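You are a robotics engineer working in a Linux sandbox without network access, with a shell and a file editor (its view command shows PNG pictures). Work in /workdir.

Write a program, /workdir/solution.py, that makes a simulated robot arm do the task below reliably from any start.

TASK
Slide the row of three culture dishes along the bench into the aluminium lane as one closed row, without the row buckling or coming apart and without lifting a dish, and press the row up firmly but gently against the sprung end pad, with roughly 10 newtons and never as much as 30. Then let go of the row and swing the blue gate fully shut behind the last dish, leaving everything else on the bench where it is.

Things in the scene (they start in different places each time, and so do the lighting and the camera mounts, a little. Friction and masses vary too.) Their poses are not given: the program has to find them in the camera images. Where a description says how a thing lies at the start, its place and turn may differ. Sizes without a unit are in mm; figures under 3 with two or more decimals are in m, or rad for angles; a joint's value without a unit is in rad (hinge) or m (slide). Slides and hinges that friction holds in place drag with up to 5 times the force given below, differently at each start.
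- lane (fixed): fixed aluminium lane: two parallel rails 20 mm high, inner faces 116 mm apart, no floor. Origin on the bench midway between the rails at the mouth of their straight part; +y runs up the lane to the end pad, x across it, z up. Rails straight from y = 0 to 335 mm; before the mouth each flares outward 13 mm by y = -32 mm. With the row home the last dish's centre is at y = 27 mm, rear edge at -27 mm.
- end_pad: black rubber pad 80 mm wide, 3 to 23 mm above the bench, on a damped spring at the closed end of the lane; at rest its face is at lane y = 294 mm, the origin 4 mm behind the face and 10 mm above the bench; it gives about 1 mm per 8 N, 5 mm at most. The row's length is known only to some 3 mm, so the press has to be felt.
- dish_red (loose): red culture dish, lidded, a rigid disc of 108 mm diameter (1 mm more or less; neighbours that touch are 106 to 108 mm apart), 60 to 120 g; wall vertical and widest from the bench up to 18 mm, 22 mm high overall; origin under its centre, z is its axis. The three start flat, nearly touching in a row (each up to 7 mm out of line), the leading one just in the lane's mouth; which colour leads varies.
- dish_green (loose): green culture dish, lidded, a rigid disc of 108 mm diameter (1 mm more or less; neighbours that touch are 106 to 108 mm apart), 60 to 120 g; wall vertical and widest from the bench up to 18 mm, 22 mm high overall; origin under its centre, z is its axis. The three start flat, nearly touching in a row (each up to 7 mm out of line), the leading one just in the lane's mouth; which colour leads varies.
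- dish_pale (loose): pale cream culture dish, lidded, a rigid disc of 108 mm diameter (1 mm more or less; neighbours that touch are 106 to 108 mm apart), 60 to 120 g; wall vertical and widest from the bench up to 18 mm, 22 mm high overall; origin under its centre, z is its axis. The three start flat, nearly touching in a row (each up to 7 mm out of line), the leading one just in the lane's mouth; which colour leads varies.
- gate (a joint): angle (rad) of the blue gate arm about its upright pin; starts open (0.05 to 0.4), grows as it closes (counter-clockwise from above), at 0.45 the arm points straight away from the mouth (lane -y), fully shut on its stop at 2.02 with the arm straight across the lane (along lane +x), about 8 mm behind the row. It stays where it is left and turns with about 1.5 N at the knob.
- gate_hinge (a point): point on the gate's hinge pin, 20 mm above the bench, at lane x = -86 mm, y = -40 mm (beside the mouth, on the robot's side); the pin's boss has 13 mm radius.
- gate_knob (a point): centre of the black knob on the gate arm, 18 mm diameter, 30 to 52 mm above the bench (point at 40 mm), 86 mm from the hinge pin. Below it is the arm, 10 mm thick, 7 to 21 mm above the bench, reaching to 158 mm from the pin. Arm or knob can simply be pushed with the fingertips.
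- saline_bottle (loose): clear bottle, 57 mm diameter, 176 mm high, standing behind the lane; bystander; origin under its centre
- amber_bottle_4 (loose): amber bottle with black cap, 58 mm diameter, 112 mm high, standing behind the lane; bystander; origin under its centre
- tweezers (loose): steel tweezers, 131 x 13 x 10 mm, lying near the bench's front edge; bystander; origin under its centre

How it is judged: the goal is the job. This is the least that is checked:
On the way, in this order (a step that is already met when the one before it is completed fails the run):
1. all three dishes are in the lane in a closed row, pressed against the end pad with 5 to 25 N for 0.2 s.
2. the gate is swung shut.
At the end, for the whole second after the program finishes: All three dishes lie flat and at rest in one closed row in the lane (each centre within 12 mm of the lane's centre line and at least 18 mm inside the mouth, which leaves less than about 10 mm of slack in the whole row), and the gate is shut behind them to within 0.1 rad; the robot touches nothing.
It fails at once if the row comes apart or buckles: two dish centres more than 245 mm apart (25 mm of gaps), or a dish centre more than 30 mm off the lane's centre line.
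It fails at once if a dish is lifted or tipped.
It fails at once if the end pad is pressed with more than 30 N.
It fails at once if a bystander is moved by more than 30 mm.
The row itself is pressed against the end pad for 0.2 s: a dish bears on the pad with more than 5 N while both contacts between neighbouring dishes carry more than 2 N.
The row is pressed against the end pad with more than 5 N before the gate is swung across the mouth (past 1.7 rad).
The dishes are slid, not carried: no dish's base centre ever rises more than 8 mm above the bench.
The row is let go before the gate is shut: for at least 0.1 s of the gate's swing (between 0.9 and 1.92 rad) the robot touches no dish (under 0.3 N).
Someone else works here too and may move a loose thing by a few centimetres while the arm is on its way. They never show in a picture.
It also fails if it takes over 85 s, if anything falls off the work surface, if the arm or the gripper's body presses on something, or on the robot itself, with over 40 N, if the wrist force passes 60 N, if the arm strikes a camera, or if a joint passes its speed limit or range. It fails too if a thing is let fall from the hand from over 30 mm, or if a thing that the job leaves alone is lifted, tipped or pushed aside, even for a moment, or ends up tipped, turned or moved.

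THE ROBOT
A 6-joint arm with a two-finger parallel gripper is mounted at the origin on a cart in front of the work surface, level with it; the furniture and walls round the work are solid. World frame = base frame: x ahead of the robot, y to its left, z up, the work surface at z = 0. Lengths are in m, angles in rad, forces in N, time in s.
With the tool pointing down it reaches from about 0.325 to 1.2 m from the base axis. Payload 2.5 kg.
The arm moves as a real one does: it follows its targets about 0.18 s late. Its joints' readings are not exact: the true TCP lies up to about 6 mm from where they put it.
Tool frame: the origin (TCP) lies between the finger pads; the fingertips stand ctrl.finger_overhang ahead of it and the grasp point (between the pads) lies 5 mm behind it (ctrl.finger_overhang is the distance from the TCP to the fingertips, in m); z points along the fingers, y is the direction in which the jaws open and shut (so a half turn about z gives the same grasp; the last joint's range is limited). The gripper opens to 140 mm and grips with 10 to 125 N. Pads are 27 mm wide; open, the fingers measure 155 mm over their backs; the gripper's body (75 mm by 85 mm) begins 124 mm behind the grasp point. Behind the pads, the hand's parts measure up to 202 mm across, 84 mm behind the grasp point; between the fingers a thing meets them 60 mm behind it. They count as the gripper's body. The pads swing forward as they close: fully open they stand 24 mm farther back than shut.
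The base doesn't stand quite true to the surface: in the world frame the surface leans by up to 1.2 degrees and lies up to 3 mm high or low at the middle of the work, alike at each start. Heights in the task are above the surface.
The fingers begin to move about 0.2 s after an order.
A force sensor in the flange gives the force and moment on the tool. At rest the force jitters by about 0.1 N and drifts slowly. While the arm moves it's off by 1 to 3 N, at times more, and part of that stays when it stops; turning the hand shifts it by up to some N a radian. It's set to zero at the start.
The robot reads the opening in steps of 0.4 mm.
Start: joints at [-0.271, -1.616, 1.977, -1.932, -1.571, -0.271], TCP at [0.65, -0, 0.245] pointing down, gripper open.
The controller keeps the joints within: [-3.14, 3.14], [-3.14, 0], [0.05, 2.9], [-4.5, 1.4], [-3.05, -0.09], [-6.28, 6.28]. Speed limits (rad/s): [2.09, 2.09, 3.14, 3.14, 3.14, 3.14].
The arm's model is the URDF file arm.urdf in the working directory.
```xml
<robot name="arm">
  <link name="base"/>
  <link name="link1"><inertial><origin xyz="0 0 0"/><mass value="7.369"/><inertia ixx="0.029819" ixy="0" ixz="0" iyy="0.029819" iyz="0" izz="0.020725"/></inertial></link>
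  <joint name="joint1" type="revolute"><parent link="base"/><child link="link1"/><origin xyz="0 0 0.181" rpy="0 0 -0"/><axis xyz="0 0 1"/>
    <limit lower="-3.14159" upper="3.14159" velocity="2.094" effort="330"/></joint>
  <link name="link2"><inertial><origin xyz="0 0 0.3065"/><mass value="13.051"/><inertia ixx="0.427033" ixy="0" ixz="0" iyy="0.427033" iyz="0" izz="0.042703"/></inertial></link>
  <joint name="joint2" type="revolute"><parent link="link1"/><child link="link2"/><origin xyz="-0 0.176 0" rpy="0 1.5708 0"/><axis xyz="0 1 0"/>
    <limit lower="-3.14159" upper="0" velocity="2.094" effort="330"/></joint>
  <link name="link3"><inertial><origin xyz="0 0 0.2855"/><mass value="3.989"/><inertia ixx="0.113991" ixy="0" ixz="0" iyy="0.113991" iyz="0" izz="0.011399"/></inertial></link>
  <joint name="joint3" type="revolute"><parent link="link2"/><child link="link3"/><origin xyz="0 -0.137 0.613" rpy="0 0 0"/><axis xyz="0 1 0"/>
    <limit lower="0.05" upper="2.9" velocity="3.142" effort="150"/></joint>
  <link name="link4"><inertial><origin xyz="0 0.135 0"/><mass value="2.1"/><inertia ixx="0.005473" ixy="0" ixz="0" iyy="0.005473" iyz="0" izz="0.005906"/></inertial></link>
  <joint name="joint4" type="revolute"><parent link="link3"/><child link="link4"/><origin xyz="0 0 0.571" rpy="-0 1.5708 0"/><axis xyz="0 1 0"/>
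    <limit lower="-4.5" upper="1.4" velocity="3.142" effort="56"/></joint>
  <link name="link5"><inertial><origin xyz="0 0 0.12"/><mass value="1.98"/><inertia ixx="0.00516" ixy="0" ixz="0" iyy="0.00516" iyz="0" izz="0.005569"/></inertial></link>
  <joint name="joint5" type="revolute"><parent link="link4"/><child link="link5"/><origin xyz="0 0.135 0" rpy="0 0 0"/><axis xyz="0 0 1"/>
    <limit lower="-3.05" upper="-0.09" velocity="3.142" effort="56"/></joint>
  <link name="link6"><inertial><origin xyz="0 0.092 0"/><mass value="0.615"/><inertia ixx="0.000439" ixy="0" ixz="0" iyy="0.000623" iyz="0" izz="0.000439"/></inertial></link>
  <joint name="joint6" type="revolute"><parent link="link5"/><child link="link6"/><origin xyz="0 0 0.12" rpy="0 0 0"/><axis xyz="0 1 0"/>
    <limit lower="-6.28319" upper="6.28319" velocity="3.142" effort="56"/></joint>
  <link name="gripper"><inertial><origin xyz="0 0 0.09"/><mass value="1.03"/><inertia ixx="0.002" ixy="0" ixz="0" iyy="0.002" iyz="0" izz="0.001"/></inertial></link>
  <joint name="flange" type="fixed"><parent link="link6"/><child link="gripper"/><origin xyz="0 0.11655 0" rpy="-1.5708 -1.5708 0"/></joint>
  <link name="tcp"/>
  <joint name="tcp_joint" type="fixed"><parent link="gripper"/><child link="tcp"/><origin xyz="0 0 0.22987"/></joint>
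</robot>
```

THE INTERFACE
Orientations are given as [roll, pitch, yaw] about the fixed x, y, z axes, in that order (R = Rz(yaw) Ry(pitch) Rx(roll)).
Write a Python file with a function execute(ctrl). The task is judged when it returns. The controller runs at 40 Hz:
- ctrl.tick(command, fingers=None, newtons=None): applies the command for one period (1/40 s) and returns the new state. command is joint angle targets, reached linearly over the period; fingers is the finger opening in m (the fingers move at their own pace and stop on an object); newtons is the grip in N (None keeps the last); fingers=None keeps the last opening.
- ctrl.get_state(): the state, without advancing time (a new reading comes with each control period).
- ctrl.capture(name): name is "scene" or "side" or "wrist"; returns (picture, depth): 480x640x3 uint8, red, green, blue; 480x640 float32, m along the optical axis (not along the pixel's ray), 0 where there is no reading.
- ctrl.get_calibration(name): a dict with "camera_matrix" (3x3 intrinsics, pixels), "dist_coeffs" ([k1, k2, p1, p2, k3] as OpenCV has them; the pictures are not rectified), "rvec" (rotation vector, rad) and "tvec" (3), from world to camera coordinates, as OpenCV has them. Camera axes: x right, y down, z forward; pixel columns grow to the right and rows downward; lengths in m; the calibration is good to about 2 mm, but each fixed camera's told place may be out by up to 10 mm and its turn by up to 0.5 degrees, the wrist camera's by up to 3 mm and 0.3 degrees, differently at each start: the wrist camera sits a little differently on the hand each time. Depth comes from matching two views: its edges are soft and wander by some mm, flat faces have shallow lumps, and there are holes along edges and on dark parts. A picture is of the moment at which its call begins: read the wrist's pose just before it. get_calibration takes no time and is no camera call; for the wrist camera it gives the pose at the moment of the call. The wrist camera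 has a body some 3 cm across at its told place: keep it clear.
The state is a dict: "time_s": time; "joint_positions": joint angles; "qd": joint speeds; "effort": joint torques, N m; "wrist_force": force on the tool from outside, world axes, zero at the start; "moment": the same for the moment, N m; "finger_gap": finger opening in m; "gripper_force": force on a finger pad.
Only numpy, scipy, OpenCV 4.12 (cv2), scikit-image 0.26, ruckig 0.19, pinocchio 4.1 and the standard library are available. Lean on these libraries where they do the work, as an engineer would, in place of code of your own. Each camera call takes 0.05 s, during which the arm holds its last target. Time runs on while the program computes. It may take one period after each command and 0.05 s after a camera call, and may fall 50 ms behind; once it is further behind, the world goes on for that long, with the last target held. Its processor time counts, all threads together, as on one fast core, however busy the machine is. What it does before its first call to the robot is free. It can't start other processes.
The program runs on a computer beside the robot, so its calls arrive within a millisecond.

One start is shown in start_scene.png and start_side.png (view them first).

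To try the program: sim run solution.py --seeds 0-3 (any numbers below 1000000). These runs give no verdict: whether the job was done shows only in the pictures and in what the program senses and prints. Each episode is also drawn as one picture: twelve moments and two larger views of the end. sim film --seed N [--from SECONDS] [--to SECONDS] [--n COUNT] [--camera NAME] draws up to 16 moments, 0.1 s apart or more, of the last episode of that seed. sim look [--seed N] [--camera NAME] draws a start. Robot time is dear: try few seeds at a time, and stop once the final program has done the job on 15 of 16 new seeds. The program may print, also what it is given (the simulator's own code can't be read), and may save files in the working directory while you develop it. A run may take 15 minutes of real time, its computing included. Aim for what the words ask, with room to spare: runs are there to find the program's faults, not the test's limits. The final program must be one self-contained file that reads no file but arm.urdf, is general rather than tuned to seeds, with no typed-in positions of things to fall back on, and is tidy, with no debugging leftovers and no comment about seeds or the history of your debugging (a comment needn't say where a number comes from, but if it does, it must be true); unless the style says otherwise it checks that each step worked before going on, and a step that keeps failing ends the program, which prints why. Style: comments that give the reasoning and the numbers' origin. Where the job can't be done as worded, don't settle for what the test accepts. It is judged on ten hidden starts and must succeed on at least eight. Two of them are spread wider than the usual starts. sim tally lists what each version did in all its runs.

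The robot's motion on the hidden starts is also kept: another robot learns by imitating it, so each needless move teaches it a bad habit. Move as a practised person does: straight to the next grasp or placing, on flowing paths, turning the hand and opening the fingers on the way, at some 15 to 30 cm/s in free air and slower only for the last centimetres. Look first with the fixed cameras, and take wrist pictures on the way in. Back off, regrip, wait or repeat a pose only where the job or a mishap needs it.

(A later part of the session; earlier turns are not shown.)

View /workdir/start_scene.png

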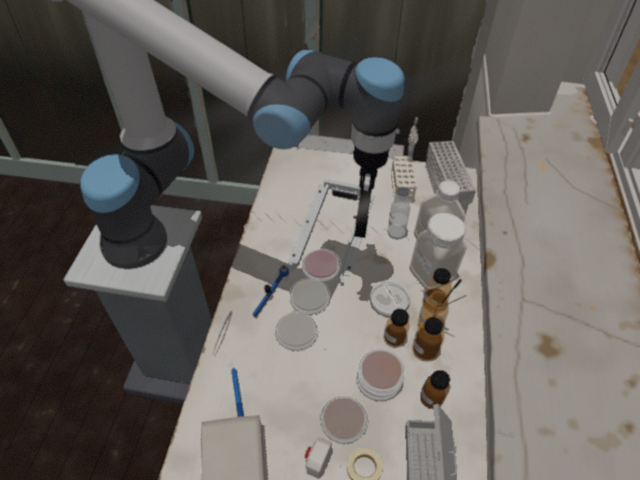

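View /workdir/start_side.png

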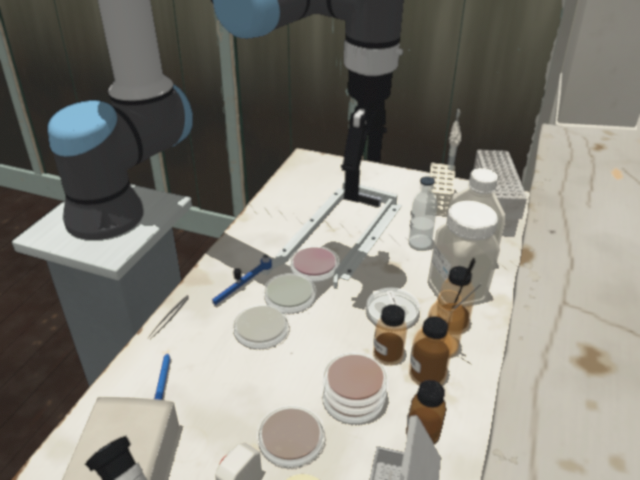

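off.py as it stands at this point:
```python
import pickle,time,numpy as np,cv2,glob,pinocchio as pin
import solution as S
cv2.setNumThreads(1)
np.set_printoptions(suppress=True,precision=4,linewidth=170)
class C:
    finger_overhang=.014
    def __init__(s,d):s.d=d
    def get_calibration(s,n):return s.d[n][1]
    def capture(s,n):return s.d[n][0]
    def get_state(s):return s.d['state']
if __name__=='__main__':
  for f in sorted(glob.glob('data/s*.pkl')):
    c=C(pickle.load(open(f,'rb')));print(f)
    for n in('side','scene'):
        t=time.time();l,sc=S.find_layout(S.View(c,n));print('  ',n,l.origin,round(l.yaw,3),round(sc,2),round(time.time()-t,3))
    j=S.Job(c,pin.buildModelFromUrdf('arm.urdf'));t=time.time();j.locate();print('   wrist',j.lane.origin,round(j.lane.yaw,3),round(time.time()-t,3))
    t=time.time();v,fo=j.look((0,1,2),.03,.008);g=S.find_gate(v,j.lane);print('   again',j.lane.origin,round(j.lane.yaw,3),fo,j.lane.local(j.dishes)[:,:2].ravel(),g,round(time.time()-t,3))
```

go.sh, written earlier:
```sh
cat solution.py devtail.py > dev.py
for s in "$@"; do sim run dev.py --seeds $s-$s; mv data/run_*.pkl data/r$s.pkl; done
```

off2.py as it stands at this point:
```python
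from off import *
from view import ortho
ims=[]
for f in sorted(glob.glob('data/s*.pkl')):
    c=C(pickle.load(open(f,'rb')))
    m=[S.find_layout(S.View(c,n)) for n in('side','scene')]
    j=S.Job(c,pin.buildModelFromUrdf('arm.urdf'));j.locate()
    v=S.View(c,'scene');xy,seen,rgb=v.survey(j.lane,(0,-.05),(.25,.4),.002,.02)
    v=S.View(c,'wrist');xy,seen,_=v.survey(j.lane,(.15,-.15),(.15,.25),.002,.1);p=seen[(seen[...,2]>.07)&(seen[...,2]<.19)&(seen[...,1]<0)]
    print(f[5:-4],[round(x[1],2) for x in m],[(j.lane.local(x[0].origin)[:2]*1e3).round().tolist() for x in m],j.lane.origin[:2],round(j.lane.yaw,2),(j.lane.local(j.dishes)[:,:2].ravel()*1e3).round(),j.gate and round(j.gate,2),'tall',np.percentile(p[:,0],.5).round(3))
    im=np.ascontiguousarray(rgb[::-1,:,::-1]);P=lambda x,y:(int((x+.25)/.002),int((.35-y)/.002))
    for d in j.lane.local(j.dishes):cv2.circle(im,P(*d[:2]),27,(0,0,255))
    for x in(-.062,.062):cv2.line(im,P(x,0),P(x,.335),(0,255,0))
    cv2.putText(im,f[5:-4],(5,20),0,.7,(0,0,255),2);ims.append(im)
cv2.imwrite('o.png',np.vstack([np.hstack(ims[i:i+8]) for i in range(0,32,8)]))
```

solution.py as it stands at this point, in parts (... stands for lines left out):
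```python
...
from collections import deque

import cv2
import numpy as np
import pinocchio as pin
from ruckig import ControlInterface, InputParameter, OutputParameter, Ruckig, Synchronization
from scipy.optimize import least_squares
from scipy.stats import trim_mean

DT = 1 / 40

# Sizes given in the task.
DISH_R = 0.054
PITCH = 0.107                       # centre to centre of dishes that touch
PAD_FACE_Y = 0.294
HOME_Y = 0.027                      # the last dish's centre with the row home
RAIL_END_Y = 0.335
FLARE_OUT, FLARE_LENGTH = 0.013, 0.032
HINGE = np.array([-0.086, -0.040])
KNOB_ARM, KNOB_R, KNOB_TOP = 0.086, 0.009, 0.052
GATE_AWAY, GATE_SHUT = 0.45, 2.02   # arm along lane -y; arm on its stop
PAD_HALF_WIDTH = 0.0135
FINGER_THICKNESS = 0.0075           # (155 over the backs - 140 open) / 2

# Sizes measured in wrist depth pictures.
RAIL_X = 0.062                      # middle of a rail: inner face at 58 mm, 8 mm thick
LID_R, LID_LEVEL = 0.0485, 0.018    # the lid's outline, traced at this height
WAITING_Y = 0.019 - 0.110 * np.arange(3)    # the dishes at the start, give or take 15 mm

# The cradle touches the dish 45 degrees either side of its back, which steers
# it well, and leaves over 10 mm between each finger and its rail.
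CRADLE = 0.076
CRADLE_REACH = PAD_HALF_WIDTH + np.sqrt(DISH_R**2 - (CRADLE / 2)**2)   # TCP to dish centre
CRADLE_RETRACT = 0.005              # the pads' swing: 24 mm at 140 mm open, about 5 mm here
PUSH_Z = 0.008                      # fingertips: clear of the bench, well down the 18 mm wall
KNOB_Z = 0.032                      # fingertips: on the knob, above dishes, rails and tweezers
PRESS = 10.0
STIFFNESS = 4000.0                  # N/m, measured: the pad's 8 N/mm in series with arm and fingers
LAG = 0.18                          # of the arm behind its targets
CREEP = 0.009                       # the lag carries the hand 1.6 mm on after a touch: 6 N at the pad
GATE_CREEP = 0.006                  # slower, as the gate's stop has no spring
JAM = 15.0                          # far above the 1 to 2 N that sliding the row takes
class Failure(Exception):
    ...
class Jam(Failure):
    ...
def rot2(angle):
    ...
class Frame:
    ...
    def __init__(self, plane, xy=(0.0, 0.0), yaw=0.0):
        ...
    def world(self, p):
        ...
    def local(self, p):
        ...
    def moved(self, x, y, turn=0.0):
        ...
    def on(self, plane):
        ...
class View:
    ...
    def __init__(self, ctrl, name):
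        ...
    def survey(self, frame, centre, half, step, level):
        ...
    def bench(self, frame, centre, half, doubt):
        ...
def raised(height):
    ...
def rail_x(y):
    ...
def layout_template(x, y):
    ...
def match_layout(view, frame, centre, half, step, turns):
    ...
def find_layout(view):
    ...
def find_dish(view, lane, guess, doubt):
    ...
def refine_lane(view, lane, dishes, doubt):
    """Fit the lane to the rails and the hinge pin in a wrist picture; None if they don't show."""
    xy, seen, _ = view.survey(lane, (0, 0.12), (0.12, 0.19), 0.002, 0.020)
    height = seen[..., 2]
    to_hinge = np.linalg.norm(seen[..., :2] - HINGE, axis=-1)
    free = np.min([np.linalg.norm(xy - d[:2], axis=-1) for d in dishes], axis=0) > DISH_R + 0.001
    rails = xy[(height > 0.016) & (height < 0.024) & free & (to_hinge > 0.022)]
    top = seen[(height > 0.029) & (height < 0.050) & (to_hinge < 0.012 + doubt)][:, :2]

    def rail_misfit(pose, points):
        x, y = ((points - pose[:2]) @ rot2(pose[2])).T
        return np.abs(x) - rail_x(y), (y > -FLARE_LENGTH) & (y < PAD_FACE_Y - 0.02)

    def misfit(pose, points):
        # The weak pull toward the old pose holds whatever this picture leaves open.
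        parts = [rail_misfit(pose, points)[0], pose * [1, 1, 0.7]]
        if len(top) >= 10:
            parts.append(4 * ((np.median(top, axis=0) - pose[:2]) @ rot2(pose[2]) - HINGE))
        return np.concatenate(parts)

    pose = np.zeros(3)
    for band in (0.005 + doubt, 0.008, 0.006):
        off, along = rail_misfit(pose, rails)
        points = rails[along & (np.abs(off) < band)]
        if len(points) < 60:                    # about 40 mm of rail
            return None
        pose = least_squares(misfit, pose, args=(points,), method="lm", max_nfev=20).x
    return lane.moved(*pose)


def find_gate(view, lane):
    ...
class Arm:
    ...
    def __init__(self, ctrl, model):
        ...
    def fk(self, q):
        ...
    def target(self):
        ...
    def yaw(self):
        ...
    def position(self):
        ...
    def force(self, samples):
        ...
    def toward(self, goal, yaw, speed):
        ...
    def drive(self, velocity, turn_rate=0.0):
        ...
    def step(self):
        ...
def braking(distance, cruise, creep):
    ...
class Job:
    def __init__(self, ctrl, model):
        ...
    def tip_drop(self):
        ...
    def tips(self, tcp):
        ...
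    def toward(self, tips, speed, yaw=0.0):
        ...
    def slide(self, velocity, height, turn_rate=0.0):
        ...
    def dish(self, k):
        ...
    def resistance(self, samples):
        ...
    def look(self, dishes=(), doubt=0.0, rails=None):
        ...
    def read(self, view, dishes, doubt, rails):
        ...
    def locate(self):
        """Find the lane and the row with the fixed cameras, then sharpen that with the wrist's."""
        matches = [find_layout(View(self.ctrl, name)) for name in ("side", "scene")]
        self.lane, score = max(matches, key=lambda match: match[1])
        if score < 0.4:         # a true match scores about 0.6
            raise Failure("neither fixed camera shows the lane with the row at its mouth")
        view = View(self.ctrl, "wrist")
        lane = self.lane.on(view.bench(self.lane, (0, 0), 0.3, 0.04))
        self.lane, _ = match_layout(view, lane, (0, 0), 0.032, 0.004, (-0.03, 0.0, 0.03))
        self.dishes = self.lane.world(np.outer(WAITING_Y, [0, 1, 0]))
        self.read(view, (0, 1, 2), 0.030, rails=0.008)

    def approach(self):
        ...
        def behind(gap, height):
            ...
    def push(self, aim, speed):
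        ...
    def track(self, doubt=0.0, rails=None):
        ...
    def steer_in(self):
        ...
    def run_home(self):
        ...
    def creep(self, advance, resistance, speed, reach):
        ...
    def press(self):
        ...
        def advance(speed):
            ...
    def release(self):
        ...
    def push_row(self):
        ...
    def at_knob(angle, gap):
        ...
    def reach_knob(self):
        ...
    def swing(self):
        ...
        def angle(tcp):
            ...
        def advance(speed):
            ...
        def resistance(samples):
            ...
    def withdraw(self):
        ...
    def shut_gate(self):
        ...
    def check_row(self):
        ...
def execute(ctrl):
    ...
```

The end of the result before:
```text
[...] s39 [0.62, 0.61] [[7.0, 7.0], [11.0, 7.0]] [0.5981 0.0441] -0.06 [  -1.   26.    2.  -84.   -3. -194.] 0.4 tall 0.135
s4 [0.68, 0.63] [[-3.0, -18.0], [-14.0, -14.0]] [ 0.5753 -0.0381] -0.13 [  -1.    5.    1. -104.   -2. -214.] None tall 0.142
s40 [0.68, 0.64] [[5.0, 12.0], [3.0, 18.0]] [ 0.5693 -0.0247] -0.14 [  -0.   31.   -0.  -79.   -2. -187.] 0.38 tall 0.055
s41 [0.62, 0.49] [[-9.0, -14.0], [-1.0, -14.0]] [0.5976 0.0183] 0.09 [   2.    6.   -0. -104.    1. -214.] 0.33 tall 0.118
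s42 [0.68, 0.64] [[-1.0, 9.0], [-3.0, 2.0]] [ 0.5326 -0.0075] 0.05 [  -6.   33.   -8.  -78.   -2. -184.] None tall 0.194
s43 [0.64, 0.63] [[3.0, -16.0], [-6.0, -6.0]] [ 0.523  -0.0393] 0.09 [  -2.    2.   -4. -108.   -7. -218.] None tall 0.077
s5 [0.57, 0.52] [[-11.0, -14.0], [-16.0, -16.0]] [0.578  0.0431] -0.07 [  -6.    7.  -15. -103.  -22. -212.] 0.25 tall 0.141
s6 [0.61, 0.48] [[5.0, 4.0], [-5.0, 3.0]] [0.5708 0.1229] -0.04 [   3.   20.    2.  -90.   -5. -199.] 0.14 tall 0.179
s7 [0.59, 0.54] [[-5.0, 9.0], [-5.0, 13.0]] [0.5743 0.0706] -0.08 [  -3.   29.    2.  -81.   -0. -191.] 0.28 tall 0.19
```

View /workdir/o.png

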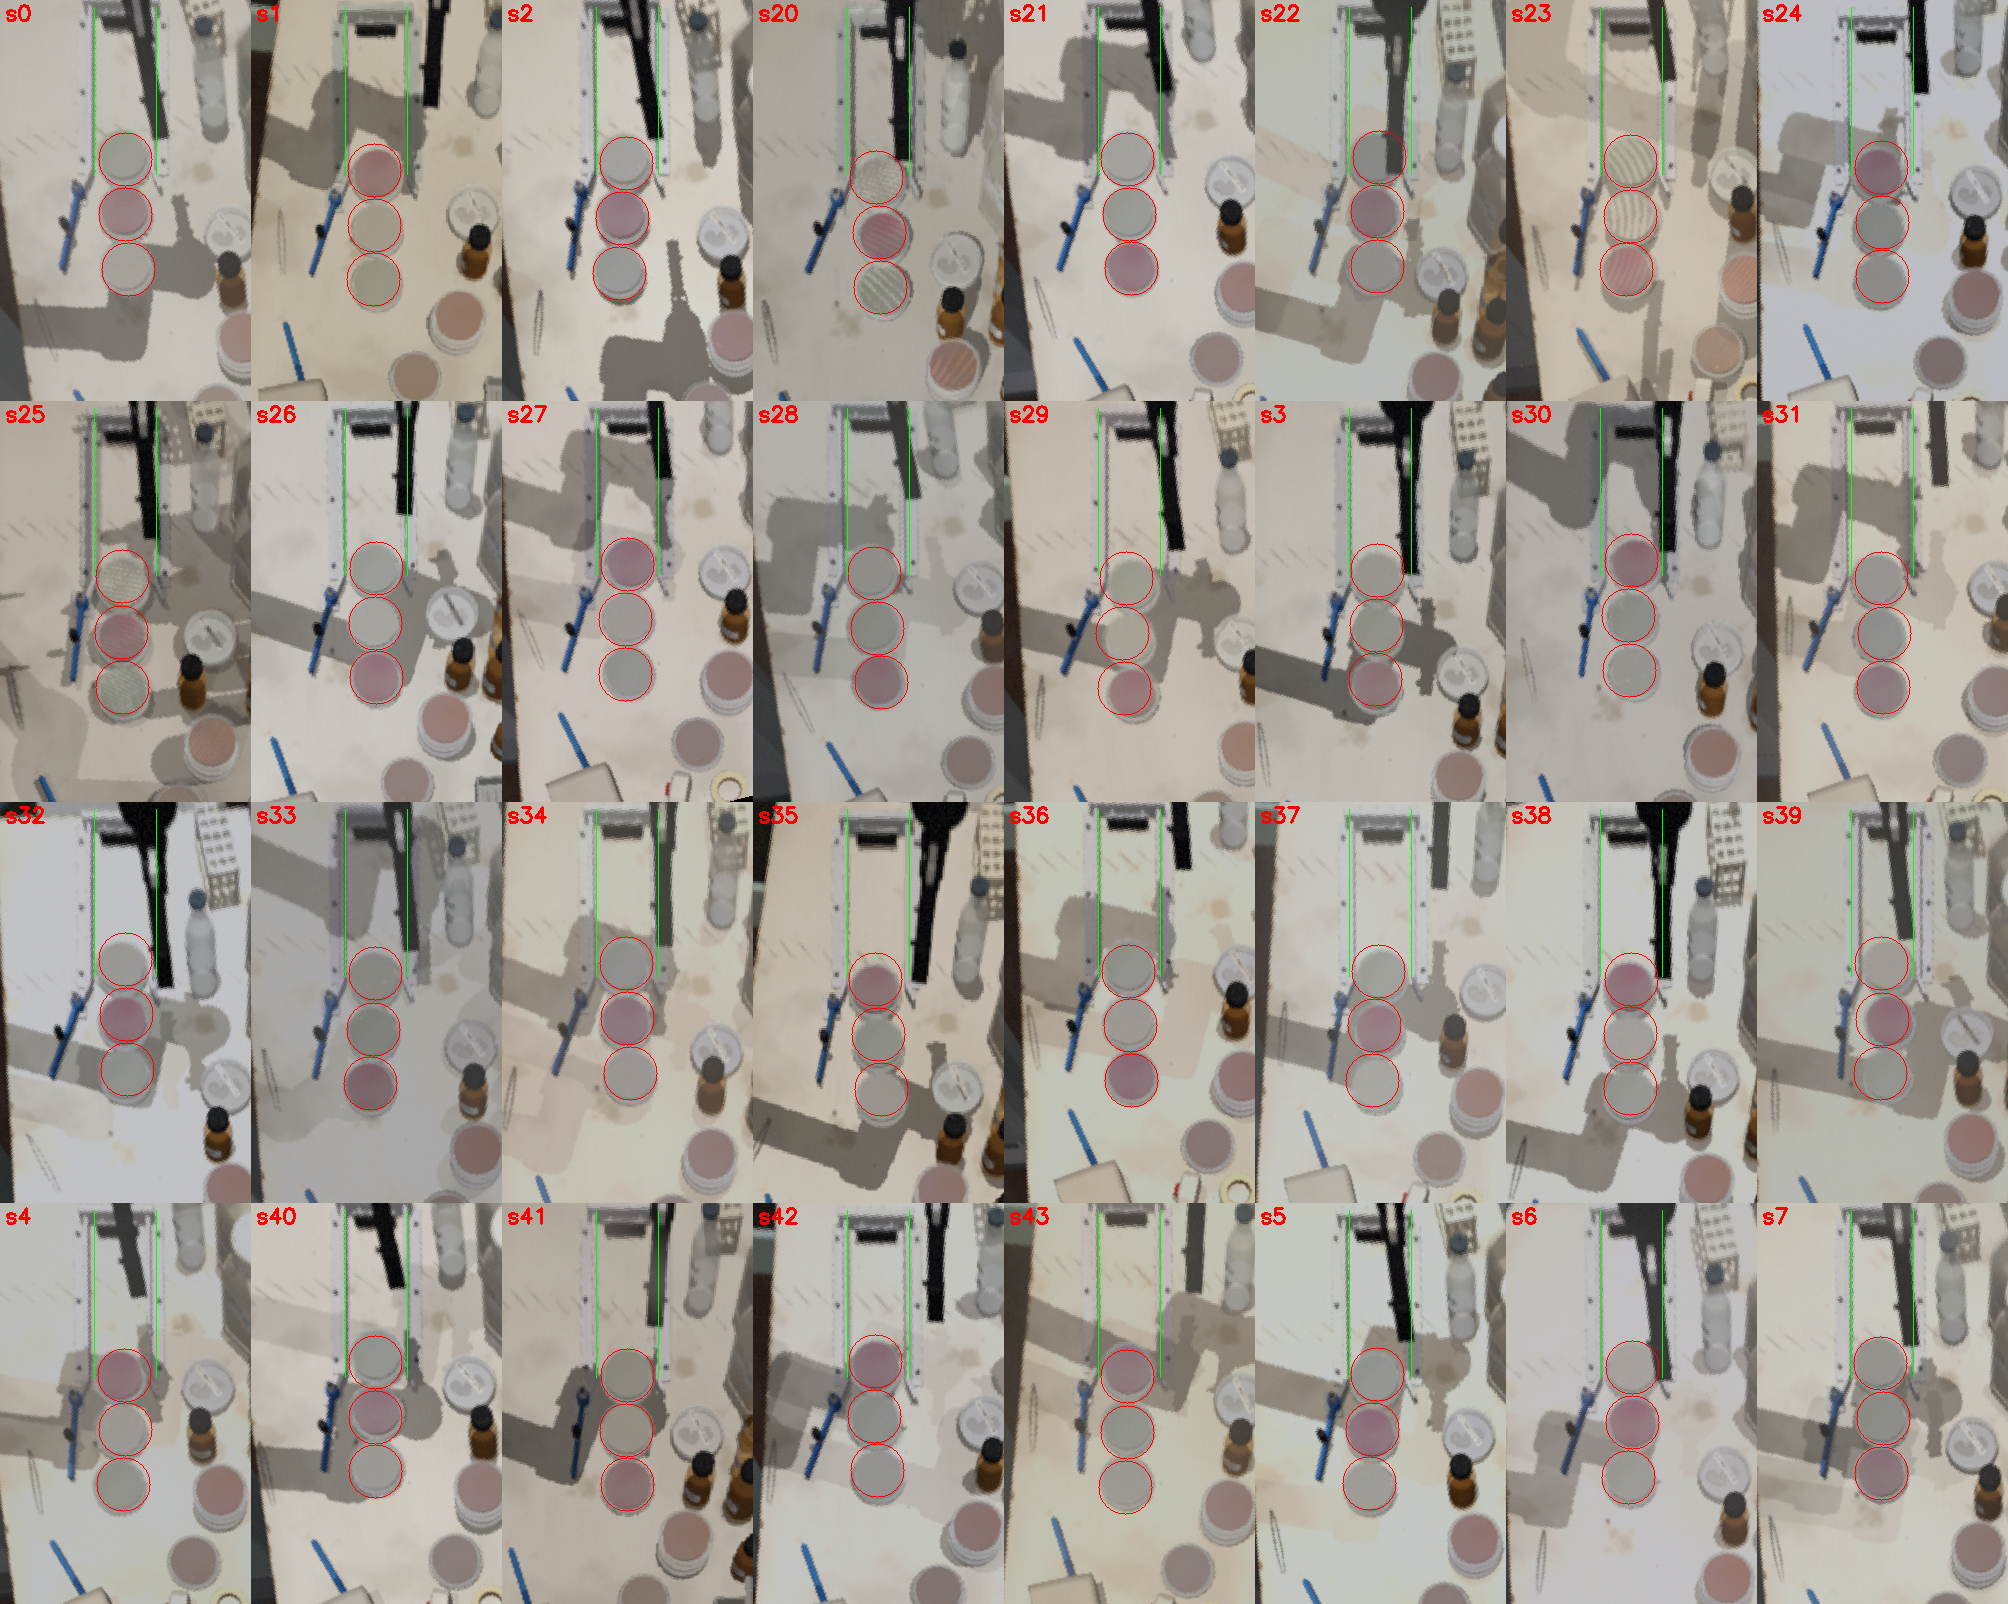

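```bash
cd /workdir; python - <<'E'
s=open('solution.py').read()
def R(a,b):
    global s
    assert s.count(a)==1,a
    s=s.replace(a,b)
R("0.019 - 0.110 * np.arange(3)    # the dishes at the start, give or take 15 mm","0.015 - 0.110 * np.arange(3)    # the dishes at the start, give or take 20 mm")
R('''    top = seen[(height > 0.029) & (height < 0.050) & (to_hinge < 0.012 + doubt)][:, :2]
''','''    # The pin is the only tall thing near the hinge (the knob is 86 mm off), bar stray readings
    # round the fingers, which form no clump.
    tall = seen[(height > 0.029) & (height < 0.050) & (to_hinge < 0.050)][:, :2]
    close = cdist(tall, tall) < 0.010
    clump = tall[close[close.sum(axis=1).argmax()]] if len(tall) else tall
''')
R('''        if len(top) >= 10:
            parts.append(4 * ((np.median(top, axis=0) - pose''','''        if len(clump) >= 25:
            parts.append(4 * ((clump.mean(axis=0) - pose''')
R("(0, 0.12), (0.12, 0.19)","(0, 0.10), (0.13, 0.20)")
R("from scipy.stats","from scipy.spatial.distance import cdist\nfrom scipy.stats")
R("(0, 0), 0.032, 0.004, (-0.03","(0, 0), 0.040, 0.004, (-0.03")
open('solution.py','w').write(s)
E
cp solution.py /tmp/t.py; sed -i 's/^    def rail_misfit(pose, points):/    print("pin",len(tall),len(clump),end=" ")\n&/' /tmp/t.py; cat > off3.py <<'E'
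from off import *
import sys;sys.path.insert(0,'/tmp');import t as S
for f in sorted(glob.glob('data/s*.pkl')):
    c=C(pickle.load(open(f,'rb')))
    j=S.Job(c,pin.buildModelFromUrdf('arm.urdf'));j.locate();l=j.lane;j.look((0,1,2),.03,.008)
    print(f,l.origin[:2],(l.local(j.lane.origin)*1e3).round(1))
E
OMP_NUM_THREADS=1 python off3.py; bash go.sh 5 29 28 35
```

```text
pin 49 49 pin 48 48 data/s0.pkl [0.5531 0.0759] [-0.2 -0.7 -0.1]
pin 59 50 pin 62 50 data/s1.pkl [ 0.5483 -0.0296] [-0.   0.2 -0. ]
pin 52 52 pin 51 51 data/s2.pkl [0.5685 0.0709] [ 0.  -0.2  0. ]
pin 53 53 pin 54 54 data/s20.pkl [0.5962 0.0904] [-0.2 -0.3  0. ]
pin 19 14 pin 19 15 data/s21.pkl [ 0.5466 -0.0318] [ 0.1 -1.2 -0. ]
pin 54 54 pin 58 58 data/s22.pkl [0.6061 0.1136] [-0.2 -0.6  0.1]
pin 14 7 pin 17 10 data/s23.pkl [ 0.5398 -0.0505] [-0.1 -0.3 -0. ]
pin 8 5 pin 8 5 data/s24.pkl [ 0.5539 -0.0475] [ 0.1 -0.4 -0. ]
pin 48 48 pin 51 51 data/s25.pkl [0.5822 0.0458] [0.1 0.2 0. ]
pin 55 55 pin 58 58 data/s26.pkl [ 0.5848 -0.0045] [ 0.2 -0.  -0. ]
pin 16 11 pin 15 9 data/s27.pkl [ 0.5555 -0.0748] [ 0.1 -0.6  0.1]
pin 9 4 pin 11 5 data/s28.pkl [ 0.5419 -0.0186] [-0.1  0.6 -0. ]
pin 49 49 pin 48 48 data/s29.pkl [0.5469 0.0608] [-0.2  0.5  0. ]
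pin 56 56 pin 59 59 data/s3.pkl [0.5777 0.1045] [0.1 0.4 0. ]
pin 45 45 pin 44 44 data/s30.pkl [0.5784 0.0629] [0.1 0.  0. ]
pin 1 1 pin 1 1 data/s31.pkl [ 0.515 -0.054] [-0.2  1.1  0.1]
pin 56 56 pin 51 51 data/s32.pkl [0.5499 0.1417] [-0.2 -0.1 -0.1]
pin 48 48 pin 47 47 data/s33.pkl [0.5705 0.0679] [ 0.1 -0.3  0. ]
pin 55 55 pin 55 55 data/s34.pkl [0.5574 0.0578] [-0.1 -0.2 -0.1]
pin 56 56 pin 51 51 data/s35.pkl [0.5601 0.1051] [-0.1 -0.2  0. ]
pin 4 2 pin 4 1 data/s36.pkl [ 0.5265 -0.0707] [-0.   0.3 -0. ]
pin 5 2 pin 7 4 data/s37.pkl [ 0.5419 -0.0708] [-0.   0.4 -0. ]
pin 56 56 pin 57 57 data/s38.pkl [0.57   0.1006] [-0.   0.2 -0. ]
pin 60 60 pin 58 58 data/s39.pkl [0.5981 0.0438] [-0.  -0.1  0. ]
pin 33 29 pin 34 29 data/s4.pkl [ 0.5752 -0.0382] [0.  0.4 0.1]
pin 50 45 pin 51 43 data/s40.pkl [ 0.5694 -0.0244] [-0.1  0.3 -0. ]
pin 49 48 pin 48 46 data/s41.pkl [0.5976 0.0183] [ 0.   0.1 -0. ]
pin 24 21 pin 27 22 data/s42.pkl [ 0.5324 -0.0083] [-0.2 -0.6 -0. ]
pin 12 5 pin 8 3 data/s43.pkl [ 0.523  -0.0389] [ 0.1  0.  -0. ]
pin 32 32 pin 28 28 data/s5.pkl [0.578  0.0427] [0.1 0.6 0. ]
pin 46 46 pin 48 48 data/s6.pkl [0.5708 0.1233] [ 0.  -0.2 -0. ]
pin 38 38 pin 38 38 data/s7.pkl [0.5743 0.0706] [-0.3 -0.7 -0. ]
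seed 5: ran (14.27 s, 0.1 s of it while the program computed)
  peaks (forces smoothed over 0.04 s; joint_speed as a share of its limit): {'wrist_N': 13.61, 'joint_speed': 0.69}
  printed:
      t0.25 28ms [0, 1, 2, 'lane', 'gate'] tip [ 79.8 -41.8 226.2] d [  -5.9    7.6  -15.3 -102.4  -21.6 -211.2] dl [-0.7  1.2  0. ] 0.000 g 0.255 seat [ 0.  51.9]
    [locate] 0.00-0.25 tips [ 79.8 -41.8 226.2] None
      t1.07 28ms [0, 1, 2, 'lane', 'gate'] tip [  40.9 -131.   163. ] d [  -5.     7.8  -14.7 -101.5  -20.  -211.1] dl [ 0.6  0.2 -0.7] -0.004 g 0.237 seat [ 0.  51.9]
      t1.73 12ms [1, 2] tip [  -3.4 -253.2   75.1] d [  -5.     7.8  -14.  -101.   -20.2 -210.4] dl [-0.  0. -1.] 0.000 g 0.237 seat [ 0.  51.9]
    [approach] 0.25-2.30 tips [ -20.1 -276.1   23.5] None
      t2.58 4ms [1, 2] tip [ -19.4 -270.7   10.1] d [  -5.     7.8  -13.9 -101.5  -20.3 -209.9] dl [-0.   0.  -0.1] 0.000 g 0.237 seat [ 0.  51.9]
      t2.85 4ms [1, 2] tip [ -14.  -255.6    8. ] d [  -5.     7.8  -11.1  -96.1  -13.6 -202.6] dl [ 0.  -0.   0.1] 0.000 g 0.237 seat [ 0.  51.9]
      t3.12 8ms [1, 2] tip [  -8.  -237.8    7.9] d [  -5.     7.8   -9.2  -79.1   -6.7 -186. ] dl [ 0.  -0.   0.1] 0.000 g 0.237 seat [ 0.2 52.6]
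      t3.40 8ms [1, 2] tip [  -2.  -219.8    7.9] d [  -5.     7.8   -5.4  -61.3   -0.6 -167.8] dl [ 0.  -0.   0.1] 0.000 g 0.237 seat [ 0.9 52.1]
      t3.67 8ms [1, 2] tip [   1.8 -201.8    7.8] d [  -5.     7.8   -2.8  -43.6    3.2 -149.9] dl [ 0.  -0.   0.2] 0.000 g 0.237 seat [ 1.2 52.1]
      t3.95 8ms [1, 2] tip [   1.4 -183.7    7.9] d [  -5.     7.8   -3.6  -25.6    2.9 -131.7] dl [ 0.  -0.   0.2] 0.000 g 0.237 seat [ 1.3 52. ]
    [steer_in] 2.30-3.95 tips [   1.4 -183.7    7.9] None
      t4.50 20ms [1, 2, 'lane', 'gate'] tip [   1.1 -137.5    7.7] d [ -3.1   6.6  -3.1  20.8   2.5 -85.7] dl [-2.   1.2  0.3] -0.000 g 0.249 seat [ 1.4 52. ]
      t4.92 20ms [1, 2, 'lane', 'gate'] tip [ -0.6 -96.6   7.7] d [ -3.    6.2  -3.9  61.9   1.  -44.7] dl [-0.1  0.4  0.3] 0.002 g 0.239 seat [ 1.4 51.9]
    [run_home] 3.95-5.58 tips [ -1.4 -35.3   8. ] None
    Row home, pressed with 9.5 N.
    [press] 5.58-7.53 tips [ -1.2 -20.8   8.2] None
    [release] 7.53-7.88 tips [ -1.5 -24.    8.1] None
    [reach_knob] 7.88-9.47 tips [-132.6 -117.    56.5] None
    [swing] 9.47-12.03 tips [ -0.4 -56.6  31.8] True
    [withdraw] 12.03-12.82 tips [  0.3 -77.3  75.1] None
      t12.88 28ms [1, 2, 'lane', 'gate'] tip [  2.6 -77.1  74.9] d [  4.2 245.3  -2.7 135.2   2.4  28.3] dl [-2.4 -0.1  0.3] 0.001 g 2.028 seat [ 1.5 51.9]
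    Gate shut.
seed 5 drawn, picture: /workdir/pics/film_42_5.png
1 run
seed 29: ran (14.45 s, 0.07 s of it while the program computed)
  peaks (forces smoothed over 0.04 s; joint_speed as a share of its limit): {'wrist_N': 10.24, 'joint_speed': 0.69}
  printed:
      t0.23 28ms [0, 1, 2, 'lane', 'gate'] tip [112.4 -57.3 223.8] d [  -5.4   -7.2  -12.6 -117.1   -8.2 -226.5] dl [ 1.3 16.9 -0. ] 0.002 g 0.052 seat [ 0.  51.9]
    [locate] 0.00-0.23 tips [112.4 -57.3 223.8] None
      t1.00 24ms [0, 1, 2, 'lane', 'gate'] tip [  71.7 -135.   169. ] d [  -4.9   -8.8  -11.4 -118.5   -6.1 -227.7] dl [-0.1 -0.1 -0.3] -0.003 g 0.088 seat [ 0.  51.9]
      t1.70 8ms [1, 2] tip [  14.  -267.    76.9] d [  -4.9   -8.8   -9.4 -119.2   -4.3 -229.4] dl [-0.   0.  -1.2] 0.000 g 0.088 seat [ 0.  51.9]
    [approach] 0.23-2.25 tips [  -5.1 -294.3   24.6] None
      t2.52 7ms [1, 2] tip [  -3.6 -289.8   10.3] d [  -4.9   -8.8   -9.  -119.1   -4.4 -228.6] dl [-0.   0.  -0.2] 0.000 g 0.088 seat [ 0.  51.9]
      t2.80 7ms [1, 2] tip [   1.5 -275.     8. ] d [  -4.9   -8.8   -8.9 -117.4   -1.4 -224.5] dl [ 0.  -0.   0.1] 0.000 g 0.088 seat [ 0.  51.9]
      t3.08 8ms [1, 2] tip [   4.4 -257.2    7.9] d [  -4.9   -8.8   -9.2 -104.     4.5 -209.7] dl [ 0.  -0.   0.2] 0.000 g 0.088 seat [-1.8 51.1]
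      t3.35 8ms [1, 2] tip [   5.6 -239.2    7.9] d [  -4.9   -8.8  -10.5  -86.4    5.7 -191.6] dl [ 0.  -0.   0.1] 0.000 g 0.088 seat [-0.7 49. ]
      t3.62 8ms [1, 2] tip [   5.6 -221.2    7.9] d [  -4.9   -8.8  -13.1  -68.8    5.6 -173.8] dl [ 0.  -0.   0.2] 0.000 g 0.088 seat [-0.2 48.1]
      t3.90 4ms [1, 2] tip [   5.9 -203.2    7.8] d [  -4.9   -8.8  -15.8  -51.5    5.8 -155.7] dl [ 0.  -0.   0.1] 0.000 g 0.088 seat [-0.  47.7]
      t4.17 4ms [1, 2] tip [   6.9 -185.2    7.9] d [  -4.9   -8.8  -14.3  -33.1    7.2 -137.8] dl [ 0.  -0.   0.1] 0.000 g 0.088 seat [-0.1 47.5]
      t4.45 8ms [1, 2] tip [   7.3 -167.2    7.8] d [  -4.9   -8.8   -6.4  -14.1    7.3 -119.6] dl [ 0.  -0.   0.1] 0.000 g 0.088 seat [ 0.1 47.5]
    [steer_in] 2.25-4.45 tips [   7.3 -167.2    7.8] None
      t4.90 16ms [1, 2, 'lane', 'gate'] tip [   1.2 -129.9    7.8] d [ -5.4  -8.1  -4.5  24.6   1.4 -82.2] dl [ 0.5 -0.7  0.3] 0.003 g 0.073 seat [ 0.1 47.5]
      t5.30 21ms [1, 2, 'lane', 'gate'] tip [ -0.4 -92.8   7.8] d [ -5.6  -9.3  -4.2  62.   -0.  -45.3] dl [0.2 1.3 0.2] 0.002 g 0.072 seat [ 0.2 47.6]
    [run_home] 4.45-5.95 tips [ -0.3 -30.9   8.1] None
    Row home, pressed with 9.6 N.
    [press] 5.95-7.83 tips [  0.  -17.6   8.2] None
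    [release] 7.83-8.18 tips [ -0.3 -20.8   8.1] None
    [reach_knob] 8.18-9.80 tips [-144.9 -106.8   56.4] None
    [swing] 9.80-12.20 tips [ -0.5 -58.   31.9] True
    [withdraw] 12.20-13.00 tips [  0.1 -78.8  75.1] None
      t13.05 24ms [1, 2, 'lane', 'gate'] tip [ -1.1 -77.4  74.9] d [ -2.  241.1  -3.4 134.7   1.6  27.3] dl [ 1.6 -1.5  0.2] -0.003 g 2.018 seat [ 0.3 47.5]
    Gate shut.
seed 29 drawn, picture: /workdir/pics/film_43_29.png
1 run
seed 28: ran (14.47 s, 0.07 s of it while the program computed)
  peaks (forces smoothed over 0.04 s; joint_speed as a share of its limit): {'wrist_N': 11.33, 'joint_speed': 0.7}
  printed:
      t0.23 28ms [0, 1, 2, 'lane'] tip [110.6  30.2 224. ] d [  -6.9    5.4   -0.4 -104.8    7.5 -212. ] dl [-2.   4.9  0. ] -0.006 g None seat [ 0.  51.9]
    [locate] 0.00-0.23 tips [110.6  30.2 224. ] None
      t1.35 31ms [0, 1, 2, 'lane', 'gate'] tip [  59.1 -134.1  135.5] d [  -4.7    6.1   -0.4 -104.1    9.4 -212.7] dl [-2.5 -1.2 -0.5] 0.000 g 0.298 seat [ 0.  51.9]
      t1.93 8ms [1, 2] tip [  25.8 -250.2   74. ] d [  -4.7    6.    -0.4 -104.8    8.3 -213.6] dl [-0.   0.  -0.7] 0.000 g 0.298 seat [ 0.  51.9]
    [approach] 0.23-2.48 tips [   8.9 -278.8   24.2] None
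      t2.75 6ms [1, 2] tip [   7.3 -274.1   10.5] d [  -4.7    6.    -0.1 -104.8    8.2 -213.6] dl [-0.   0.  -0.3] 0.000 g 0.298 seat [ 0.  51.9]
      t3.02 8ms [1, 2] tip [   3.  -259.5    8.4] d [  -4.7    6.    -3.5 -100.9    3.  -207.4] dl [-0.  0. -0.] 0.000 g 0.298 seat [ 0.  51.9]
      t3.30 8ms [1, 2] tip [   1.3 -241.8    8.2] d [  -4.7    6.    -6.9  -84.     0.4 -190.4] dl [ 0.  -0.   0.2] 0.000 g 0.298 seat [ 0. 52.]
      t3.58 8ms [1, 2] tip [   2.3 -223.8    8.1] d [  -4.7    6.    -8.9  -66.2    1.2 -172.8] dl [-0.  0. -0.] 0.000 g 0.298 seat [-0.6 51.6]
      t3.85 7ms [1, 2] tip [   4.1 -205.8    8.1] d [  -4.7    6.   -10.3  -48.6    3.3 -154.6] dl [ 0.  -0.   0.1] 0.000 g 0.298 seat [-0.9 51.3]
      t4.12 7ms [1, 2] tip [   5.4 -187.8    8.1] d [  -4.7    6.   -11.7  -30.8    4.5 -136.5] dl [ 0.  -0.   0.1] 0.000 g 0.298 seat [-0.9 51.2]
      t4.40 8ms [1, 2] tip [   5.9 -169.8    8. ] d [  -4.7    6.    -8.3  -12.4    5.  -118.5] dl [ 0. -0.  0.] 0.000 g 0.298 seat [-0.9 51.3]
    [steer_in] 2.48-4.40 tips [   5.9 -169.8    8. ] None
      t4.83 16ms [1, 2, 'lane', 'gate'] tip [   4.8 -135.4    8. ] d [ -2.9   6.5  -4.5  22.3   3.9 -84.1] dl [-1.8 -0.5  0.2] -0.001 g 0.298 seat [-0.9 51.3]
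      t5.25 12ms [1, 2, 'lane', 'gate'] tip [  2.  -95.3   8. ] d [ -2.9   5.6  -5.   62.5   0.9 -44. ] dl [-0.   0.9  0.2] 0.001 g 0.304 seat [-0.9 51.3]
    [run_home] 4.40-5.90 tips [  1.1 -34.6   8.1] None
    Row home, pressed with 9.6 N.
    [press] 5.90-7.85 tips [  1.4 -20.3   8.3] None
    [release] 7.85-8.20 tips [  1.  -23.4   8.1] None
    [reach_knob] 8.20-9.78 tips [-127.7 -118.7   56.4] None
    [swing] 9.78-12.22 tips [ -0.4 -56.8  31.8] True
    [withdraw] 12.22-13.03 tips [  0.3 -77.5  75.1] None
      t13.07 20ms [1, 2, 'lane', 'gate'] tip [  2.9 -75.3  74.6] d [  2.9 246.9  -3.3 134.9   2.3  27.9] dl [-3.2 -2.4  0.3] 0.003 g 2.031 seat [-1.  51.3]
    Gate shut.
seed 28 drawn, picture: /workdir/pics/film_44_28.png
1 run
seed 35: ran (14.33 s, 0.13 s of it while the program computed)
  peaks (forces smoothed over 0.04 s; joint_speed as a share of its limit): {'wrist_N': 10.53, 'joint_speed': 0.66}
  printed:
      t0.28 26ms [0, 1, 2, 'lane', 'gate'] tip [  78.6 -121.7  223.9] d [  -5.8   -8.     0.9 -117.6    7.1 -226.3] dl [-1.4 15.5  0. ] -0.022 g 0.261 seat [ 0.  51.9]
    [locate] 0.00-0.28 tips [  78.6 -121.7  223.9] None
      t0.68 24ms [0, 1, 2, 'lane', 'gate'] tip [  73.6 -130.7  219.3] d [  -4.2   -8.3    1.7 -117.     8.4 -226.8] dl [-0.7 -0.1 -0.2] -0.001 g 0.276 seat [ 0.  51.9]
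      t1.58 11ms [1, 2] tip [  22.5 -269.2   81.3] d [  -4.2   -8.3    4.3 -120.2   11.2 -229.2] dl [-0.   0.1 -2.6] 0.000 g 0.276 seat [ 0.  51.9]
    [approach] 0.28-2.13 tips [  10.4 -293.9   25.1] None
      t2.41 9ms [1, 2] tip [   9.9 -289.6   11. ] d [  -4.2   -8.4    5.3 -120.3   12.  -228.9] dl [-0.  0. -1.] 0.000 g 0.276 seat [ 0.  51.9]
      t2.68 4ms [1, 2] tip [   5.1 -274.8    8.6] d [  -4.2   -8.4    4.2 -117.3    8.8 -224.2] dl [ 0.  -0.   0.2] 0.000 g 0.276 seat [ 0.  51.9]
      t2.96 8ms [1, 2] tip [  -0.5 -257.     8.2] d [  -4.2   -8.4   -0.5 -101.3    0.5 -208.6] dl [ 0.  -0.   0.1] 0.000 g 0.276 seat [ 2.2 51.1]
      t3.23 8ms [1, 2] tip [  -2.7 -238.9    7.9] d [  -4.2   -8.3   -0.6  -83.1   -1.7 -190.6] dl [ 0.  -0.   0.2] 0.000 g 0.276 seat [ 1.5 49.5]
      t3.51 8ms [1, 2] tip [  -1.5 -220.9    7.8] d [  -4.2   -8.3    0.7  -65.2   -0.4 -172.9] dl [ 0. -0.  0.] 0.000 g 0.276 seat [ 1.2 48.8]
      t3.78 8ms [1, 2] tip [  -1.1 -202.9    7.8] d [  -4.2   -8.3    0.9  -47.1    0.  -154.8] dl [ 0.  -0.   0.2] 0.000 g 0.276 seat [ 1.1 48.4]
      t4.06 8ms [1, 2] tip [  -1.3 -184.9    7.8] d [  -4.2   -8.3    0.8  -29.3   -0.2 -136.8] dl [ 0.  -0.   0.1] 0.000 g 0.276 seat [ 1.1 48.2]
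    [steer_in] 2.13-4.06 tips [  -1.3 -184.9    7.8] None
      t4.66 16ms [1, 2, 'lane', 'gate'] tip [  -1.8 -130.8    7.7] d [ -5.2  -7.1  -0.   24.9  -1.  -82.7] dl [ 1.  -1.2  0.5] -0.001 g 0.279 seat [ 1.1 48.2]
      t5.06 16ms [1, 2, 'lane', 'gate'] tip [ -1.3 -93.    7.6] d [ -5.4  -8.1   0.4  62.8  -0.4 -44.9] dl [0.2 1.  0.3] -0.001 g 0.269 seat [ 0.9 48.1]
    [run_home] 4.06-5.71 tips [ -0.7 -31.4   8. ] None
    Row home, pressed with 9.7 N.
    [press] 5.71-7.63 tips [ -0.5 -18.2   8.3] None
    [release] 7.63-7.98 tips [ -0.5 -21.4   8.1] None
    [reach_knob] 7.98-9.53 tips [-130.1 -118.5   56.6] None
    [swing] 9.53-12.08 tips [ -0.  -56.3  32. ] True
    [withdraw] 12.08-12.88 tips [  0.5 -77.1  75.1] None
      t12.93 23ms [1, 2, 'lane', 'gate'] tip [ -0.7 -77.6  74.3] d [ -0.2 239.9   2.7 132.9   2.4  25.2] dl [1.4 0.3 0.7] 0.002 g 2.019 seat [ 0.9 48.1]
    Gate shut.
seed 35 drawn, picture: /workdir/pics/film_45_35.png
1 run
```

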